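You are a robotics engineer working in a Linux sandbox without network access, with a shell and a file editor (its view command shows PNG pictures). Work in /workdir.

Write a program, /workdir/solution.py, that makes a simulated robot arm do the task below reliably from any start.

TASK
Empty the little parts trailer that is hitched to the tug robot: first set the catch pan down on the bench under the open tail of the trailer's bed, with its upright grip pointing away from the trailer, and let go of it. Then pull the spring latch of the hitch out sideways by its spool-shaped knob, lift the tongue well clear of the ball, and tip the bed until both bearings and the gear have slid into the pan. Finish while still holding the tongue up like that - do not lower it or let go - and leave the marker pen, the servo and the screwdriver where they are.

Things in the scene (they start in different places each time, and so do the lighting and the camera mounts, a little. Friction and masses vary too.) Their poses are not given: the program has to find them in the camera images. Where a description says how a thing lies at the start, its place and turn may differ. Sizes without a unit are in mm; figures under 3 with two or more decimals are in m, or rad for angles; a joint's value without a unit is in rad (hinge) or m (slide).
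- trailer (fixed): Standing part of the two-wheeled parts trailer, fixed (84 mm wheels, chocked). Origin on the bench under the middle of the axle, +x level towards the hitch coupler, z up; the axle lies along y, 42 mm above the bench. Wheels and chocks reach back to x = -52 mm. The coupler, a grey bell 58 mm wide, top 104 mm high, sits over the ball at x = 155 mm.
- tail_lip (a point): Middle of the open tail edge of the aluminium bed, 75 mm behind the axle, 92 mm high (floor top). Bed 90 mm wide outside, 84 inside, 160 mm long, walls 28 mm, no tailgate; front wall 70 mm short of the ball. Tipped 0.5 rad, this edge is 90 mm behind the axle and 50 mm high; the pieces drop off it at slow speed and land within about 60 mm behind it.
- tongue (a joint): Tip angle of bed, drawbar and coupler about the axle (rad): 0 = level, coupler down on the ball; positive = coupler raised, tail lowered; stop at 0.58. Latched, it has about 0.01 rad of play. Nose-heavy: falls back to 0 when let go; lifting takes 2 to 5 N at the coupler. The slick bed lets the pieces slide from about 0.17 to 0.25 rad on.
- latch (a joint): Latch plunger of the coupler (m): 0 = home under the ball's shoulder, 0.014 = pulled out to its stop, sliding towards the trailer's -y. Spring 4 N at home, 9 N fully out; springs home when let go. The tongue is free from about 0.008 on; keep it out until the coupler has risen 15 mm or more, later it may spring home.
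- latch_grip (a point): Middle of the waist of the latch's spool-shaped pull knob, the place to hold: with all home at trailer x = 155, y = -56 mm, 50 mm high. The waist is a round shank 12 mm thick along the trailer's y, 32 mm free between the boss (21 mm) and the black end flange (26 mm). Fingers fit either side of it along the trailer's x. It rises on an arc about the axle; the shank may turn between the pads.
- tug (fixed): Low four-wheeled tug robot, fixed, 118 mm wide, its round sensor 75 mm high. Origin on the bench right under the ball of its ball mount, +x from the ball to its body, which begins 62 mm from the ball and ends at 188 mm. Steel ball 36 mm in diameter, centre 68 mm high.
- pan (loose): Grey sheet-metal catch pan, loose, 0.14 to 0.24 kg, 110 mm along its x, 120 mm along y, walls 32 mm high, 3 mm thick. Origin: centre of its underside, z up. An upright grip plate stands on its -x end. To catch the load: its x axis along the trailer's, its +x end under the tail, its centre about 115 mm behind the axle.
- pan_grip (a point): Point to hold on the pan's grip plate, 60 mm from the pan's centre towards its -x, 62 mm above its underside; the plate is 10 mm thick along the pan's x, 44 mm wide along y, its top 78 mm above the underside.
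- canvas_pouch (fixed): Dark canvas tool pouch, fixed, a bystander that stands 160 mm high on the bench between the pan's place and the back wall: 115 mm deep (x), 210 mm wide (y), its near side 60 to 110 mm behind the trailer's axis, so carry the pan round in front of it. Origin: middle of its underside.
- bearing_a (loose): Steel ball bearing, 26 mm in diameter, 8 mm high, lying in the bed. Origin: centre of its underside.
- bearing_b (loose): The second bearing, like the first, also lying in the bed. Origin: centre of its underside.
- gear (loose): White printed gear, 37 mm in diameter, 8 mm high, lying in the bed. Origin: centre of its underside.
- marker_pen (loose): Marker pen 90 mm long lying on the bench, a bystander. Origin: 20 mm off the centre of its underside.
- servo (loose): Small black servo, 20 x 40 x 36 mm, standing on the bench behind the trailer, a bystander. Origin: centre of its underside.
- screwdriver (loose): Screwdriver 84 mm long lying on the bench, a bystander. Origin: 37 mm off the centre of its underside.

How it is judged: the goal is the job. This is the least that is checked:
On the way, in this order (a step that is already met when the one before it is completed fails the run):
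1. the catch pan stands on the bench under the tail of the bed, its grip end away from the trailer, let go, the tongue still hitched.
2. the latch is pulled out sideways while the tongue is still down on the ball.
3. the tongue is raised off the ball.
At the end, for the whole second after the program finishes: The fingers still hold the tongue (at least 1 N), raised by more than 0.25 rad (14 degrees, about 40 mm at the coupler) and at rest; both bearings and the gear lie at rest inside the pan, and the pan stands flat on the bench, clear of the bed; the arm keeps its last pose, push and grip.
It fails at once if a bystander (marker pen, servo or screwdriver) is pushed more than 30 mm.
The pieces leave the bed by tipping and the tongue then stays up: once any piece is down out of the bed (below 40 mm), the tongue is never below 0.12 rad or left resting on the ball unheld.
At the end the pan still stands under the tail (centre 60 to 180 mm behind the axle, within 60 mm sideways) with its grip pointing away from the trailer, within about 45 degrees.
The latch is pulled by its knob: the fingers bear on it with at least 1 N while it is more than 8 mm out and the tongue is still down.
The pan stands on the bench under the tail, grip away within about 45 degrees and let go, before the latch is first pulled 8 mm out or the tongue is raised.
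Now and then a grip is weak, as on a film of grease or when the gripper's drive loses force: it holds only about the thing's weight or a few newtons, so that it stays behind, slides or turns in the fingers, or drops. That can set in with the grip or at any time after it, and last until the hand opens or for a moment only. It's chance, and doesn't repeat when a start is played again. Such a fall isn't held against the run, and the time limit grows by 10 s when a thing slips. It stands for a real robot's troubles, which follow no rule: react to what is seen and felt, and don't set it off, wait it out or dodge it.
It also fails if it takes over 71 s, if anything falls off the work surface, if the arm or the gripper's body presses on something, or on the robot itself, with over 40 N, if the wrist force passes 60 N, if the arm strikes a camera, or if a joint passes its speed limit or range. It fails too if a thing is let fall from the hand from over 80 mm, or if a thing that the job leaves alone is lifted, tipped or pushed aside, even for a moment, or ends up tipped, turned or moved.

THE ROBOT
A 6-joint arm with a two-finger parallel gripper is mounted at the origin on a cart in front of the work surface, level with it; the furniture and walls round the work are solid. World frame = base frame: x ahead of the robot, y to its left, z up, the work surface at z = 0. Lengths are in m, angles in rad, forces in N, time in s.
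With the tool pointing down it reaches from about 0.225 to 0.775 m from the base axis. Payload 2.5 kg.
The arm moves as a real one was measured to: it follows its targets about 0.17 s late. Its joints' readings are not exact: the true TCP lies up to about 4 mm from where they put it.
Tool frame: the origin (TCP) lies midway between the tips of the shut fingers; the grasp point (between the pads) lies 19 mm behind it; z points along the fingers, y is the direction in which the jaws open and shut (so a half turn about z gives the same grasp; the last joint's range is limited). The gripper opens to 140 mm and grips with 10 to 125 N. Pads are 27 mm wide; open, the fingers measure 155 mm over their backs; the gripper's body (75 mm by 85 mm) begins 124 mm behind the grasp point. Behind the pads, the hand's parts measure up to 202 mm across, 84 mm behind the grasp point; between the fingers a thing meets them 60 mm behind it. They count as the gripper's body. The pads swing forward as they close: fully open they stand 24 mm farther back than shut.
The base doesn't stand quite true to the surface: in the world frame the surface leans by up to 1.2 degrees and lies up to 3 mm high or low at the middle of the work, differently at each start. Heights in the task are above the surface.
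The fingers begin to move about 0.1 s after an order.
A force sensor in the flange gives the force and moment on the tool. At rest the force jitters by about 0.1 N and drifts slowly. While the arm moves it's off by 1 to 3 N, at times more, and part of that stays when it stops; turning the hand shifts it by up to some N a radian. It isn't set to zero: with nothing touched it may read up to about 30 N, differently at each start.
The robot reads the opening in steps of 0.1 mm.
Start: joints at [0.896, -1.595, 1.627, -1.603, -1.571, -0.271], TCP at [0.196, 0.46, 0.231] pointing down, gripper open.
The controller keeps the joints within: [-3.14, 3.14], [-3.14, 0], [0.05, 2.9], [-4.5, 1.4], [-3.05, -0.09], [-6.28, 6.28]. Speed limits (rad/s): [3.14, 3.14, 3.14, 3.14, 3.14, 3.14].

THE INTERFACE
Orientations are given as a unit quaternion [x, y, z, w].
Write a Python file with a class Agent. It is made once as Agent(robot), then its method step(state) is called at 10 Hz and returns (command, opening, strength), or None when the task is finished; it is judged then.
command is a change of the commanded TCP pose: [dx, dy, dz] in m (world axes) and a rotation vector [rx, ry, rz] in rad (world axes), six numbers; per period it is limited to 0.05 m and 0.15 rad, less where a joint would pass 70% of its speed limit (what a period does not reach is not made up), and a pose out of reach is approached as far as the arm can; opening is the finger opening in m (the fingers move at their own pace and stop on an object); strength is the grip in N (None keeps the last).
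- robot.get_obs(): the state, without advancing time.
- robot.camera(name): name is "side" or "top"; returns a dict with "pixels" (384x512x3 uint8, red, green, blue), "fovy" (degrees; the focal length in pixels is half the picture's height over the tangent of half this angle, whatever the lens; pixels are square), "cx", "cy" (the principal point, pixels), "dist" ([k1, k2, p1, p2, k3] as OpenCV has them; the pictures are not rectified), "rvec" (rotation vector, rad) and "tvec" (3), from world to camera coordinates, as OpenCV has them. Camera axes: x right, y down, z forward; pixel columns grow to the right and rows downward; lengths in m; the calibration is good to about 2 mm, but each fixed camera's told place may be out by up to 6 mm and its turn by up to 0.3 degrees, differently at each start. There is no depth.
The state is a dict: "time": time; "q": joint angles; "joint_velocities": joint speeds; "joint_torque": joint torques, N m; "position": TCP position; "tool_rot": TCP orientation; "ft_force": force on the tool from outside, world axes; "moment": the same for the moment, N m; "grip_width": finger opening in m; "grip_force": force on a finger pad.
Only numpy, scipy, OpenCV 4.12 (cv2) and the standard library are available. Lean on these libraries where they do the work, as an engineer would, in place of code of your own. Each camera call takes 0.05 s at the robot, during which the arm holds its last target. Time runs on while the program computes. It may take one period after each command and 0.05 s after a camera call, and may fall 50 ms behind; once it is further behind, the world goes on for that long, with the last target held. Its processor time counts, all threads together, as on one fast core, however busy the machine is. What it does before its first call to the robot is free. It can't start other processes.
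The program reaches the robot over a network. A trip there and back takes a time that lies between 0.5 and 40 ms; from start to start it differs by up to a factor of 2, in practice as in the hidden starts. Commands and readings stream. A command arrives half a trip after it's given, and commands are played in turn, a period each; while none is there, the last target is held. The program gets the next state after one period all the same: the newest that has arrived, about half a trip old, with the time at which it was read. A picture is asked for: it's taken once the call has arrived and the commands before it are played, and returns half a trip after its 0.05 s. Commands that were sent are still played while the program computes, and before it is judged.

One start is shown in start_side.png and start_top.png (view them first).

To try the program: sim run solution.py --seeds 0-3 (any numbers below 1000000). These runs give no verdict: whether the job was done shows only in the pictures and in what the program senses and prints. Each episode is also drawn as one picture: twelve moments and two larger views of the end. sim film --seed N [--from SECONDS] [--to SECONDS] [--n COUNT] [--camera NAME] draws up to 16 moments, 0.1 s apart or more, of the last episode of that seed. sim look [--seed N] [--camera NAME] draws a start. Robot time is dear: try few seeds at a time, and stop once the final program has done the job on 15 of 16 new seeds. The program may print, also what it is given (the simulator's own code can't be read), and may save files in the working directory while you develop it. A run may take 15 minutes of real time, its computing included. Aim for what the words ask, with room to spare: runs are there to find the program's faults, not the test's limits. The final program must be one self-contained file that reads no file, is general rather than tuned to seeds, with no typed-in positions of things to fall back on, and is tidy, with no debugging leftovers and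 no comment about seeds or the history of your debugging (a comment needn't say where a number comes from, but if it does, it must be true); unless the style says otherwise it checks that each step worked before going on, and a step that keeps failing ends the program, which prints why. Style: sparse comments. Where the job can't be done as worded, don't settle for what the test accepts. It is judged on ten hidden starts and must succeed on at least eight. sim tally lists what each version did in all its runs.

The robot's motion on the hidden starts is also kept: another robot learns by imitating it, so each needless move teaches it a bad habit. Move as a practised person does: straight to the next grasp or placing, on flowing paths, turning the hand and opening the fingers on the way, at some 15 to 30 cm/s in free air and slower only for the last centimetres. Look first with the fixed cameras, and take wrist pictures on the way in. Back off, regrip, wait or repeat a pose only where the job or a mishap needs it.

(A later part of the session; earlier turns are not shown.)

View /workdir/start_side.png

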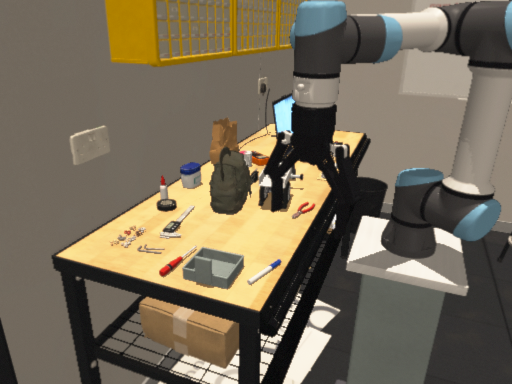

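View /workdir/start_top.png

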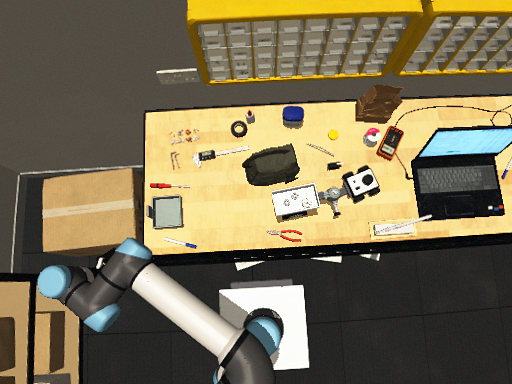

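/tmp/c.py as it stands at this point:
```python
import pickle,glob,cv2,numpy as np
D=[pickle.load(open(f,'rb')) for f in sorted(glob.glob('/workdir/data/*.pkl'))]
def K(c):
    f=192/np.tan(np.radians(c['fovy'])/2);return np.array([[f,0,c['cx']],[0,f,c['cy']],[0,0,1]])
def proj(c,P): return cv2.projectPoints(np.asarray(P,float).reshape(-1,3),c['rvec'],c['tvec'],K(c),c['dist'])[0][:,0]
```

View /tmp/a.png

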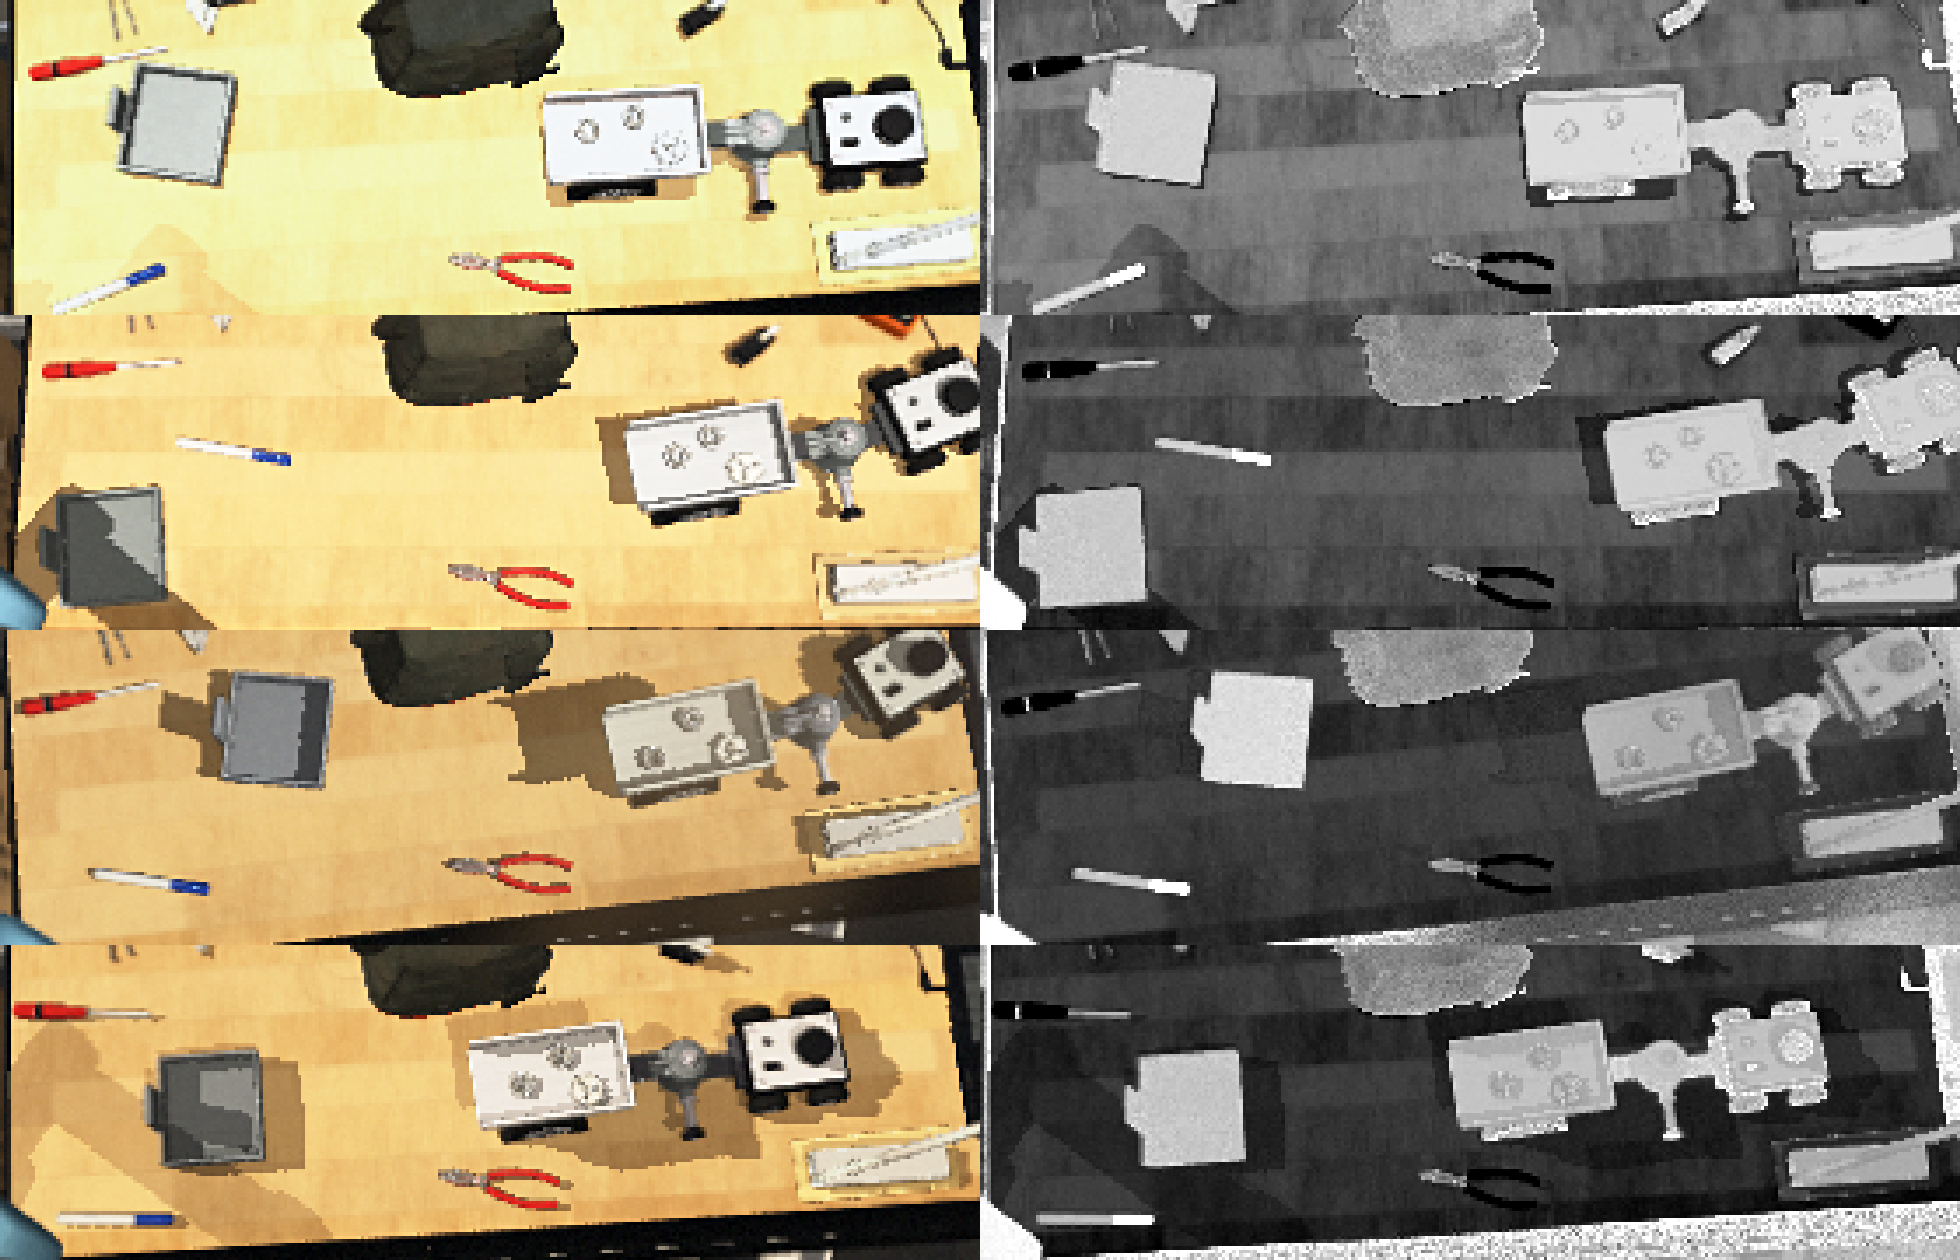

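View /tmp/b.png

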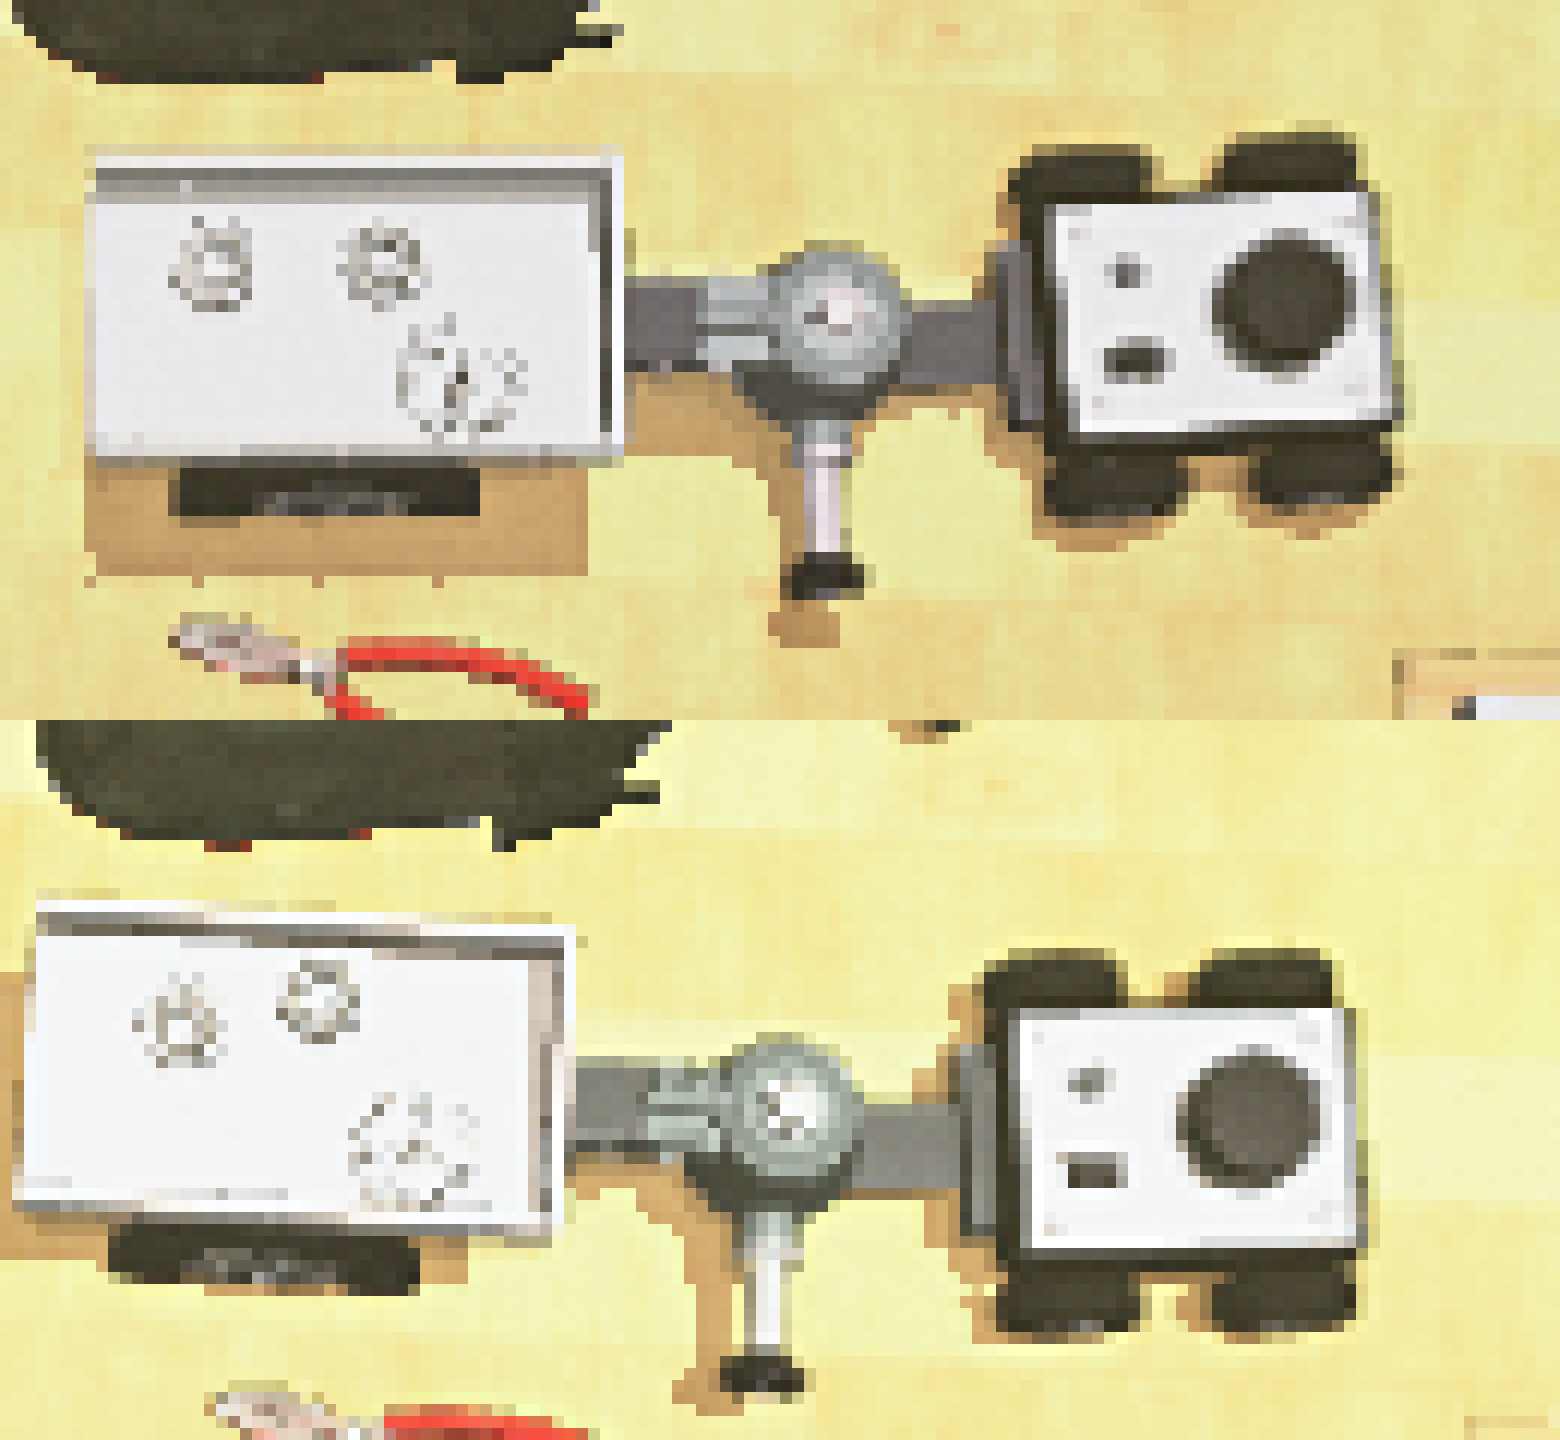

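```bash
cd /workdir; cat > vis.py <<'E'
import itertools
import cv2
import numpy as np
from scipy.optimize import least_squares
from scipy.spatial.transform import Rotation

cv2.setNumThreads(1)

def box(x, y, z):
    return np.array(list(itertools.product(x, y, z))) / 1000.0

def drum_y(x, z, radius, ys):
    a = np.linspace(0, 2 * np.pi, 16, endpoint=False)
    return np.vstack([np.c_[x + radius * np.cos(a), np.full(16, y), z + radius * np.sin(a)] for y in ys]) / 1000.0

def drum_z(x, rings):
    a = np.linspace(0, 2 * np.pi, 20, endpoint=False)
    return np.vstack([np.c_[x + r * np.cos(a), r * np.sin(a), np.full(20, z)] for r, z in rings]) / 1000.0

PAN = [box((-55, 55), (-60, 60), (0, 32)), box((-65, -55), (-22, 22), (0, 78))]
BED = [box((-75, 85), (-45, 45), (89, 92)), box((-75, 85), (42, 45), (89, 120)),
       box((-75, 85), (-45, -42), (89, 120)), box((82, 85), (-45, 45), (89, 120))]
KNOB = [drum_y(155, 50, 10.5, (-25, -40)), drum_y(155, 50, 6, (-40, -72)), drum_y(155, 50, 13, (-72, -80))]
HIDE = [drum_z(155, [(29, 40), (29, 60), (20, 104)]), drum_y(0, 42, 42, (-60, 60))]

def rot_z(a):
    c, s = np.cos(a), np.sin(a)
    return np.array([[c, -s, 0], [s, c, 0], [0, 0, 1]])

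def place(points, pose):
    return points @ rot_z(pose[3]).T + pose[:3]

class View:
    def __init__(self, shot):
        self.rgb = shot["pixels"].astype(np.float32)
        self.f = self.rgb.shape[0] / 2 / np.tan(np.radians(shot["fovy"]) / 2)
        self.K = np.array([[self.f, 0, shot["cx"]], [0, self.f, shot["cy"]], [0, 0, 1]])
        self.dist = np.asarray(shot["dist"], float)
        self.rvec, self.tvec = np.asarray(shot["rvec"], float), np.asarray(shot["tvec"], float)
        self.R = cv2.Rodrigues(self.rvec)[0]
        self.centre = -self.R.T @ self.tvec
        r, g, b = cv2.split(self.rgb)
        self.yellow = np.maximum(0.25 * r + 0.75 * g - b, 0)
        self.grey = (b + 12) / (np.maximum(r, g) + 12)

    def project(self, points):
        return cv2.projectPoints(np.asarray(points, float).reshape(-1, 3), self.rvec, self.tvec, self.K, self.dist)[0][:, 0]

    def sample(self, image, uv):
        uv = uv.astype(np.float32)
        return cv2.remap(image, uv[..., 0], uv[..., 1], cv2.INTER_LINEAR, borderMode=cv2.BORDER_REPLICATE)

def outline(view, solids, pose, hiding=()):
    hulls = []
    for solid in [*solids, *hiding]:
        uv = view.project(place(solid, pose))
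        order = cv2.convexHull(uv.astype(np.float32), returnPoints=False)[:, 0]
        along = np.roll(uv[order], -1, 0) - uv[order]
        length = np.linalg.norm(along, axis=1)
        hulls.append((solid[order], uv[order], length, np.c_[along[:, 1], -along[:, 0]] / length[:, None]))
    points, normals = [], []
    for i, (corners, uv, length, normal) in enumerate(hulls[:len(solids)]):
        s = np.r_[0, np.cumsum(length)]
        at = np.arange(0.5, s[-1], 1.0)
        k = np.searchsorted(s, at) - 1
        t = ((at - s[k]) / length[k])[:, None]
        p = corners[k] * (1 - t) + np.roll(corners, -1, 0)[k] * t
        beside = view.project(place(p, pose)) + 1.5 * normal[k]
        free = np.ones(len(p), bool)
        for j, (_, uv2, _, normal2) in enumerate(hulls):
            if j != i:
                free &= (beside @ normal2.T - (uv2 * normal2).sum(1)).max(1) > 0.3
        points.append(p[free])
        normals.append(normal[k][free])
    return np.vstack(points), np.vstack(normals)

def find_edges(view, image, uv, normals, reach):
    t = np.arange(-reach - 1, reach + 1.01, 0.25)
    profile = view.sample(image, uv[:, None] + t[:, None] * normals[:, None])
    rise = profile[:, 6:] - profile[:, :-6]
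    t = t[3:-3]
    best = np.argmax(rise * (1 - 0.4 * (t / reach) ** 2), 1)
    strength = rise[np.arange(len(best)), best]
    w = np.maximum(rise - 0.5 * strength[:, None], 0) * (np.abs(t - t[best, None]) <= 1.0) + 1e-9
    return (w @ t) / w.sum(1), strength

def fit(views, solids, pose, hiding=(), free=(0, 1, 3), reaches=(4, 2.5, 2), image="yellow"):
    pose, free = np.array(pose, float), list(free)
    for reach in reaches:
        rows, offsets, weights = [], [], []
        for view in views:
            points, normals = outline(view, solids, pose, hiding)
            uv = view.project(place(points, pose))
            offset, strength = find_edges(view, getattr(view, image), uv, normals, reach)
            rows.append(np.column_stack([((view.project(place(points, pose + 1e-4 * np.eye(4)[k])) - uv) * normals).sum(1) / 1e-4 for k in free]))
            offsets.append(offset)
            weights.append(np.clip(strength / max(0.6 * np.percentile(strength, 75), 20), 0, 1))
        J, d, w = np.vstack(rows), np.concatenate(offsets), np.concatenate(weights)
        step = least_squares(lambda x: w * (J @ x - d), np.zeros(len(free)), jac=lambda x: w[:, None] * J, loss="cauchy", f_scale=reach / 5, x_scale="jac", max_nfev=15).x
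        pose[free] += step
    return pose, np.mean((np.abs(J @ step - d) < 0.8) & (w > 0.5))

CELL = 0.005
XS, YS = np.arange(0.28, 0.80, CELL), np.arange(-0.45, 0.62, CELL)

def search(view, solids, height, yaws):
    """Best poses of a grey thing in a map of the bench."""
    grid = np.stack([*np.meshgrid(XS, YS), np.full((len(YS), len(XS)), height)], -1)
    grey = view.sample(view.grey, view.project(grid).reshape(len(YS), len(XS), 2))
    bench = np.median(grey)
    grey = np.clip((grey - bench - 0.06) / 0.15, 0, 1).astype(np.float32)
    half = int(max(np.abs(s[:, :2]).max() for s in solids) / CELL) + 8
    found = []
    for yaw in yaws:
        shape = np.zeros((2 * half + 1,) * 2, np.uint8)
        for s in solids:
            corners = np.round((s @ rot_z(yaw).T)[:, :2] / CELL + half).astype(np.int32)
            cv2.fillConvexPoly(shape, cv2.convexHull(corners), 1)
        ring = cv2.dilate(shape, np.ones((7, 7), np.uint8)) - shape
        kernel = (shape / shape.sum() - ring / ring.sum()).astype(np.float32)
        _, score, _, (i, j) = cv2.minMaxLoc(cv2.filter2D(grey, -1, kernel, borderType=cv2.BORDER_REPLICATE))
        found.append((score, [XS[i], YS[j], 0.0, yaw]))
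    return max(found)
E
cat > /tmp/t.py <<'E'
import sys,time;sys.path[:0]=['/tmp','/workdir']
from c import D
from vis import *
def draw(v,solids,pose,hid,c,size=(90,60),z=6):
    p,n=outline(v,solids,pose,hid);uv=v.project(place(p,pose))
    c=v.project(place(np.array([c]),pose))[0].round().astype(int)-np.array(size)//2
    im=cv2.resize(v.rgb[c[1]:c[1]+size[1],c[0]:c[0]+size[0],::-1].astype(np.uint8),None,fx=z,fy=z,interpolation=cv2.INTER_CUBIC)
    for q in (uv-c+.5)*z-.5: cv2.circle(im,tuple(int(round(a)) for a in q),1,(255,0,255),-1)
    return im
if __name__=='__main__':
  ims=[];out=[]
  for i,d in enumerate(D):
    t0=time.process_time()
    T,S=View(d['top']),View(d['side'])
    s,p=search(T,PAN[:1],.03,np.radians(np.arange(-135,-45,10)))
    c=[fit([T],PAN,np.add(p,[0,0,0,k*np.pi/2])) for k in range(4)]
    pan=max(c,key=lambda a:a[1])[0]
    ps,qs=fit([S],PAN,pan,reaches=(6,4,2.5,2))
    s2,p2=search(T,BED[:1],.105,np.radians(np.arange(-120,-60,5)))
    tr,q=fit([T],BED+KNOB,p2,HIDE)
    print(i,round(s,2),np.round([a[1] for a in c],2),pan.round(3),(1000*(ps-pan)).round(1),round(qs,2),'|',round(s2,2),tr.round(3),round(q,2),round(time.process_time()-t0,2))
    out.append((pan,tr))
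    ims.append(np.hstack([draw(T,PAN,pan,(),(0,0,.02),(50,60),4),draw(S,PAN,ps,(),(0,0,.02),(70,60),4),draw(T,BED+KNOB,tr,HIDE,(.05,0,.07),(90,60),4)]))
  cv2.imwrite('/tmp/a.png',np.vstack([np.hstack(ims[i:i+2]) for i in range(12,24,2)]))
  np.save('/tmp/poses.npy',np.array(out))
E
python3 /tmp/t.py
```

View /tmp/a.png

```text
0 0.89 [0.89 0.69 0.61 0.58] [ 0.491  0.166  0.    -0.923] [ 2.1 -8.9  0.   6.7] 0.83 | 0.7 [ 0.461 -0.085  0.    -1.409] 0.77 0.07
1 0.86 [0.97 0.58 0.76 0.47] [ 0.447  0.127  0.    -1.526] [  1.9  -0.    0.  -22.6] 0.99 | 0.76 [ 0.459 -0.207  0.    -1.399] 0.82 0.06
2 0.92 [0.8  0.55 0.7  0.49] [ 0.489  0.253  0.    -1.116] [-10.    5.1   0.   12.5] 0.88 | 0.73 [ 0.456 -0.137  0.    -1.426] 0.81 0.06
3 0.89 [0.96 0.6  0.74 0.46] [ 0.481  0.292  0.    -1.13 ] [-2.2  1.9  0.  -6.5] 0.72 | 0.79 [ 0.458 -0.153  0.    -1.584] 0.81 0.06
4 0.88 [0.93 0.59 0.77 0.48] [ 0.518  0.155  0.    -1.843] [ 2.2 -3.6  0.   5.3] 0.83 | 0.75 [ 0.469 -0.162  0.    -1.546] 0.82 0.06
5 0.84 [0.97 0.57 0.78 0.48] [ 0.521  0.256  0.    -1.778] [ 2.8  3.6  0.  28.5] 0.91 | 0.78 [ 0.459 -0.216  0.    -1.59 ] 0.93 0.06
6 0.85 [0.99 0.59 0.78 0.48] [ 0.425  0.241  0.    -1.4  ] [  2.4  -7.8   0.  -12.7] 0.81 | 0.81 [ 0.453 -0.082  0.    -1.523] 0.7 0.06
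7 0.85 [0.98 0.56 0.79 0.48] [ 0.445  0.237  0.    -1.852] [ 1.5 -7.6  0.  -3.3] 0.92 | 0.76 [ 0.443 -0.253  0.    -1.554] 0.75 0.06
8 0.81 [0.95 0.59 0.7  0.5 ] [ 0.388  0.212  0.    -0.919] [-12.   19.    0.   11.2] 0.8 | 0.71 [ 0.483 -0.184  0.    -1.446] 0.92 0.06
9 0.82 [0.94 0.59 0.69 0.47] [ 0.479  0.335  0.    -0.937] [-0.7 -1.3  0.  21.3] 0.79 | 0.85 [ 0.461 -0.185  0.    -1.571] 0.93 0.06
10 0.81 [0.96 0.58 0.76 0.48] [ 0.493  0.201  0.    -1.62 ] [  1.7 -12.7   0.    8.9] 0.97 | 0.72 [ 0.456 -0.094  0.    -1.443] 0.79 0.06
11 0.85 [0.96 0.57 0.77 0.46] [ 0.428  0.253  0.    -1.415] [17.2  3.7  0.   5.6] 0.83 | 0.71 [ 0.462 -0.231  0.    -1.587] 0.93 0.06
12 0.85 [0.96 0.58 0.75 0.47] [ 0.395  0.291  0.    -1.021] [-0.9  0.9  0.  -2.9] 0.83 | 0.75 [ 0.499 -0.251  0.    -1.567] 0.85 0.06
13 0.85 [0.95 0.57 0.78 0.48] [ 0.378  0.339  0.    -1.473] [ 4.6 -0.   0.   2.9] 0.83 | 0.73 [ 0.461 -0.293  0.    -1.423] 0.79 0.06
14 0.9 [0.98 0.57 0.75 0.47] [ 0.406  0.139  0.    -1.367] [-6.8 -7.9  0.   3.1] 0.97 | 0.82 [ 0.472 -0.25   0.    -1.556] 0.82 0.06
15 0.85 [0.96 0.58 0.7  0.49] [ 0.392  0.189  0.    -0.934] [ -4.3   1.7   0.  -13.4] 0.9 | 0.81 [ 0.447 -0.046  0.    -1.588] 0.79 0.06
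16 0.84 [0.89 0.45 0.7  0.39] [ 0.378  0.229  0.    -1.446] [  6.4 -19.5   0.  -10.4] 0.88 | 0.8 [ 0.465 -0.32   0.    -1.529] 0.85 0.06
17 0.73 [0.97 0.58 0.78 0.48] [ 0.464  0.306  0.    -1.894] [ -0.6  -2.9   0.  -11.3] 0.83 | 0.79 [ 0.454 -0.109  0.    -1.585] 0.78 0.06
18 0.86 [0.99 0.59 0.74 0.48] [ 0.533  0.136  0.    -1.492] [ 7.7 -3.6  0.  13.2] 0.83 | 0.67 [ 0.467 -0.131  0.    -1.525] 0.83 0.06
19 0.84 [0.97 0.57 0.77 0.47] [ 0.417  0.234  0.    -1.436] [ 3.7 -7.1  0.  -8.2] 0.84 | 0.83 [ 0.46  -0.134  0.    -1.58 ] 0.71 0.06
20 0.85 [0.98 0.57 0.75 0.5 ] [ 0.527  0.133  0.    -1.758] [ 8.9 -0.3  0.  10.9] 0.71 | 0.74 [ 0.453 -0.3    0.    -1.489] 0.71 0.06
21 0.8 [0.98 0.52 0.78 0.58] [ 0.443  0.307  0.    -1.897] [-15.2  -2.7   0.   20.4] 0.83 | 0.83 [ 0.511 -0.292  0.    -1.585] 0.8 0.06
22 0.81 [0.96 0.57 0.76 0.47] [ 0.45   0.209  0.    -1.556] [-2.7  4.3  0.   8.4] 0.88 | 0.7 [ 0.446 -0.157  0.    -1.499] 0.79 0.06
23 0.83 [0.88 0.57 0.79 0.47] [ 0.489  0.361  0.    -1.302] [-4.5  5.8  0.  19.6] 0.98 | 0.76 [ 0.49  -0.286  0.    -1.585] 0.83 0.06
```

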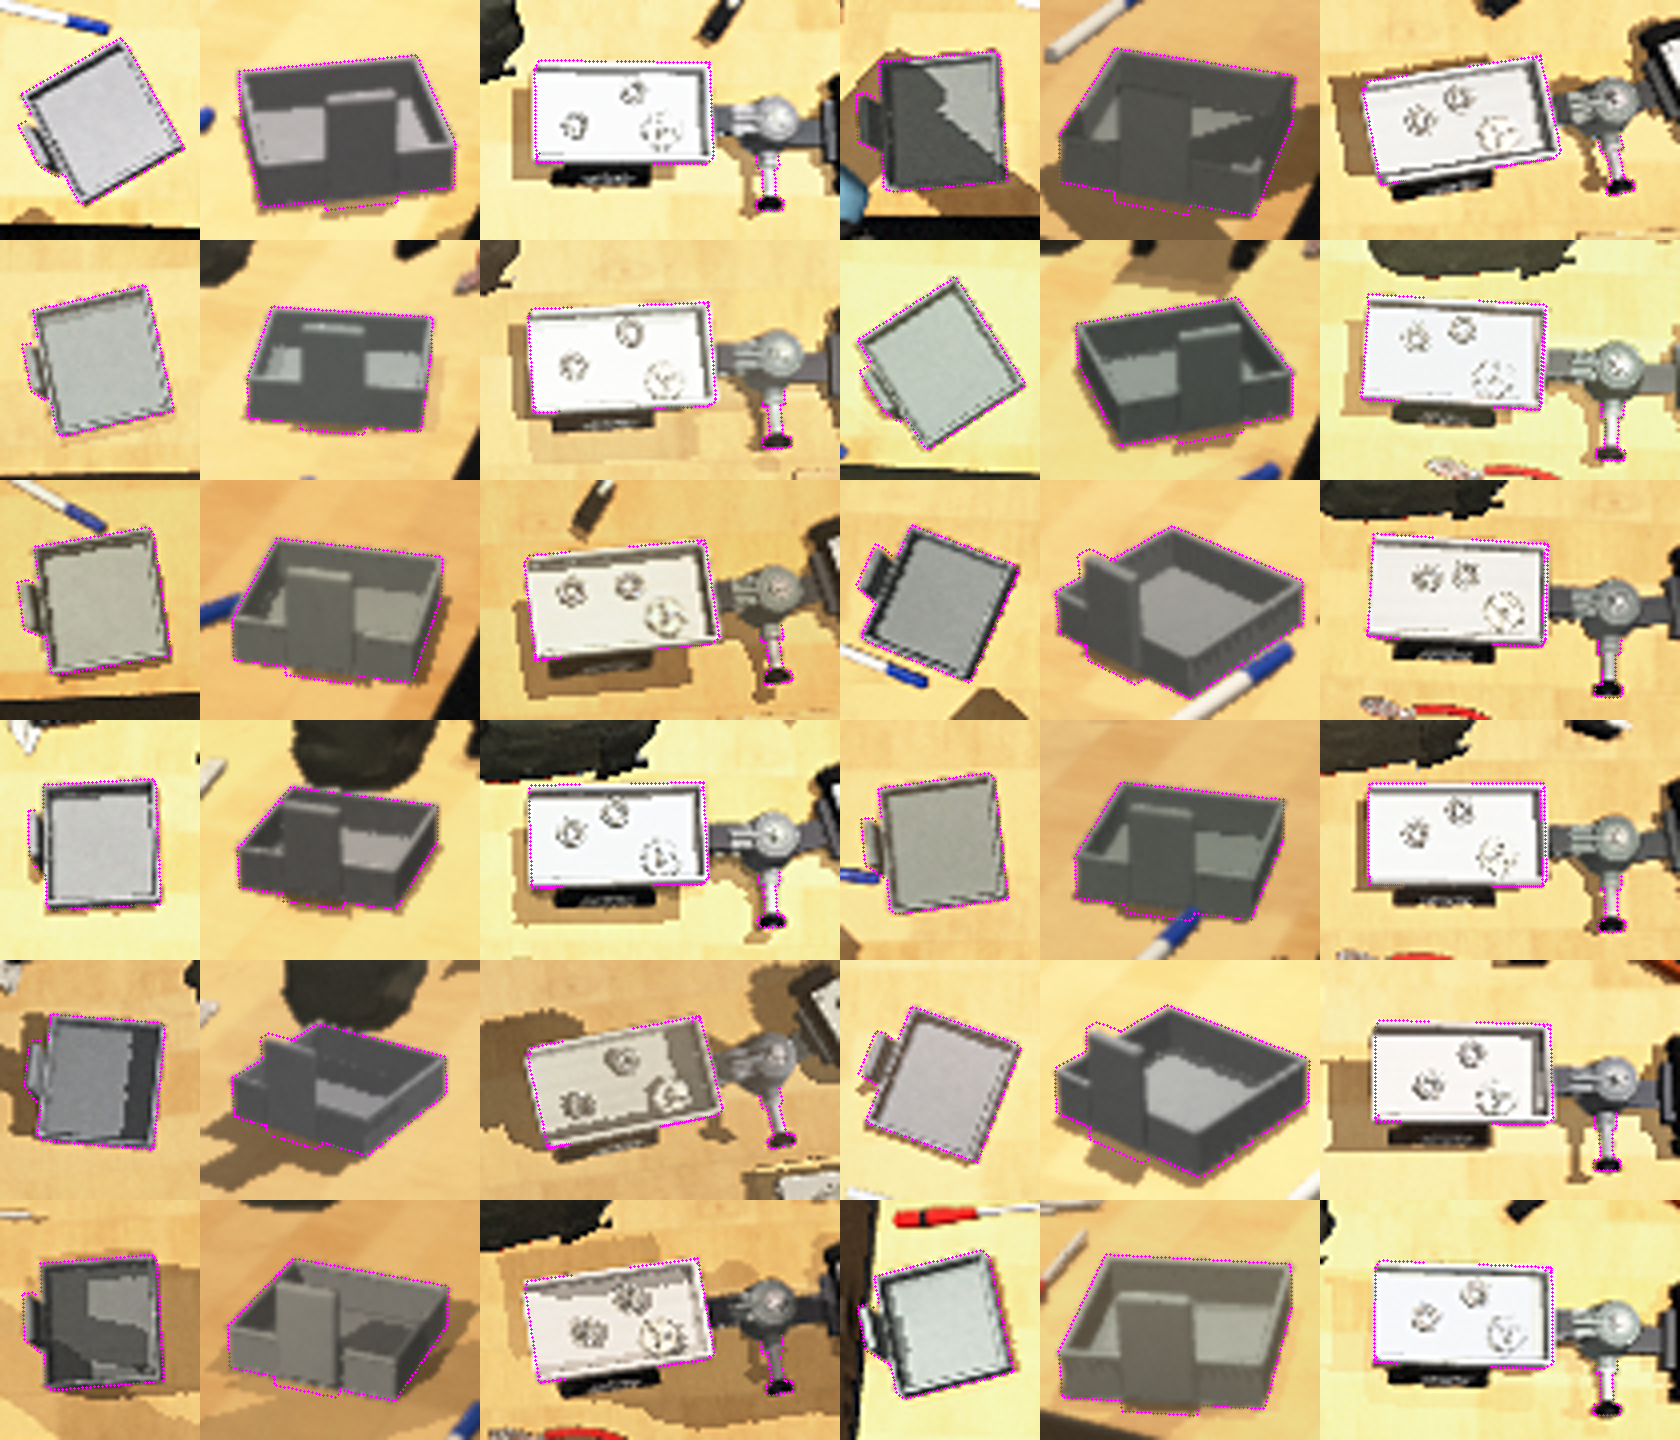

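```bash
cd /workdir; mkdir -p log; cat > probe_body.py <<'E'

from scipy.interpolate import BSpline
import pickle,os,time
DT=0.1
def wrap(a): return (a+np.pi)%(2*np.pi)-np.pi
class Agent:
    def __init__(s,robot):
        s.robot=robot; s.gen=None; s.L=[]; s.P={}; s.tag=''
    def step(s,st):
        s.st=st
        if s.gen is None:
            s.pos=np.array(st['position']); s.rot=Rotation.from_quat(st['tool_rot']); s.opening=.14; s.strength=30
            s.gen=s.job()
        p,r=s.pos.copy(),s.rot
        try: next(s.gen)
        except StopIteration:
            pickle.dump((s.L,s.P),open('/workdir/log/p_%s.pkl'%s.name,'wb')); return None
        s.L.append(dict(st,cmd=s.pos.copy(),tag=s.tag))
        return np.r_[s.pos-p,(s.rot*r.inv()).as_rotvec()],s.opening,s.strength
    def snap(s,n):
        s.P[n]={'top':s.robot.camera('top'),'side':s.robot.camera('side'),'st':s.st}
        return View(s.P[n]['top']),View(s.P[n]['side'])
    def wait(s,n):
        for _ in range(n): yield
    def move(s,pts,yaw=None,speed=.28):
        c=np.vstack([s.pos,*pts]);k=min(2,len(c)-1)
        P=BSpline(np.r_[[0]*k,np.linspace(0,1,len(c)-k+1),[1]*k],c,k)(np.linspace(0,1,200))
        a=np.r_[0,np.cumsum(np.linalg.norm(np.diff(P,axis=0),axis=1))]
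        v=np.minimum(speed,np.minimum(np.sqrt(2*.6*a),np.sqrt(2*.25*(a[-1]-a))))
        t=np.r_[0,np.cumsum(2*np.diff(a)/(v[1:]+v[:-1]))]
        n=int(np.ceil(t[-1]/DT)); r0=s.rot
        turn=np.zeros(3) if yaw is None else (Rotation.from_euler('xz',[np.pi,yaw])*r0.inv()).as_rotvec()
        for i in range(1,n+1):
            s.pos=np.array([np.interp(t[-1]*i/n,t,P[:,j]) for j in range(3)])
            u=min(1,i/n/.7); s.rot=Rotation.from_rotvec(turn*u*u*(3-2*u))*r0
            yield
    def job(s):
        T,S=s.snap('start')
        _,p=search(T,PAN[:1],.03,np.radians(np.arange(-135,-45,10)))
        pan=max([fit([T],PAN,np.add(p,[0,0,0,k*np.pi/2])) for k in range(4)],key=lambda a:a[1])[0]
        ps,_=fit([S],PAN,pan,reaches=(6,4,2.5,2))
        _,p2=search(T,BED[:1],.105,np.radians(np.arange(-120,-60,5)))
        tr,q=fit([T],BED+KNOB,p2,HIDE)
        s.name='%d'%(pan[1]*1e4); print(s.name,pan,ps,tr)
        s.P['pose']=(pan,tr)
        tr[0]+=(ps[0]-pan[0])/2; pan[0]=(pan[0]+ps[0])/2
        g=place(np.array([-.06,0,.045]),pan); up=np.array([0,0,1.])
        s.opening=.045; s.tag='go'
        yield from s.move([g+up*.14,g+up*.07],pan[3]+np.pi*1.5-np.pi*0+0 if False else pan[3]+np.pi/2)
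        yield from s.wait(4); s.snap('over')
        yield from s.move([g]); yield from s.wait(4); s.snap('open')
        s.tag='close'; s.opening=0; s.strength=20
        yield from s.wait(10); s.snap('held')
        s.tag='carry'
        W=lambda *a: place(np.array(a)/1000,tr)
        yield from s.move([g+up*.04,W(-260,-10,85),W(-185,-10,85),W(-185,-10,60)],tr[3]+np.pi/2)
        yield from s.wait(3); s.snap('carried'); s.tag='lower'
        f0=s.st['ft_force'][2]
        for i in range(20):
            s.pos=s.pos-up*.0015; yield
            if s.st['ft_force'][2]-f0>4: break
        yield from s.wait(4); s.snap('down'); s.tag='release'
        s.opening=.04; yield from s.wait(6); s.snap('released'); s.tag='toknob'
        yield from s.move([W(-185,-10,170),W(155,-58,170),W(155,-58,85)])
        yield from s.wait(4); s.snap('overknob')
E
cat vis.py probe_body.py > probe.py; python3 -c "
from scipy.spatial.transform import Rotation as R
print(R.from_quat([8.34539447e-01, 5.50948193e-01,0,0]).as_euler('xyz'))"; sim run probe.py --seeds 0-1; ls log pics
```

```text
[3.14159265 0.         1.167     ]
seed 0: ran (14.53 s)
  peaks (forces smoothed over 0.04 s; joint_speed as a share of its limit): {'wrist_N': 43.44, 'joint_speed': 0.2}
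  printed:
    2530 [ 0.48866422  0.25306879  0.         -1.11622451] [ 0.47868852  0.25813784  0.         -1.10368031] [ 0.45601673 -0.13717889  0.         -1.42601264]
seed 1: ran (14.09 s)
  peaks (forces smoothed over 0.04 s; joint_speed as a share of its limit): {'wrist_N': 55.07, 'joint_speed': 0.19}
  printed:
    1664 [ 0.49133503  0.16641636  0.         -0.92304588] [ 0.49338818  0.15747314  0.         -0.91631474] [ 0.46119803 -0.08493287  0.         -1.40867187]
seed 0 drawn, picture: /workdir/pics/film_26_0.png
seed 1 drawn, picture: /workdir/pics/film_26_1.png
2 run
log:
p_1664.pkl
p_2530.pkl

pics:
film_26_0.png
film_26_1.png
look_1.png
```

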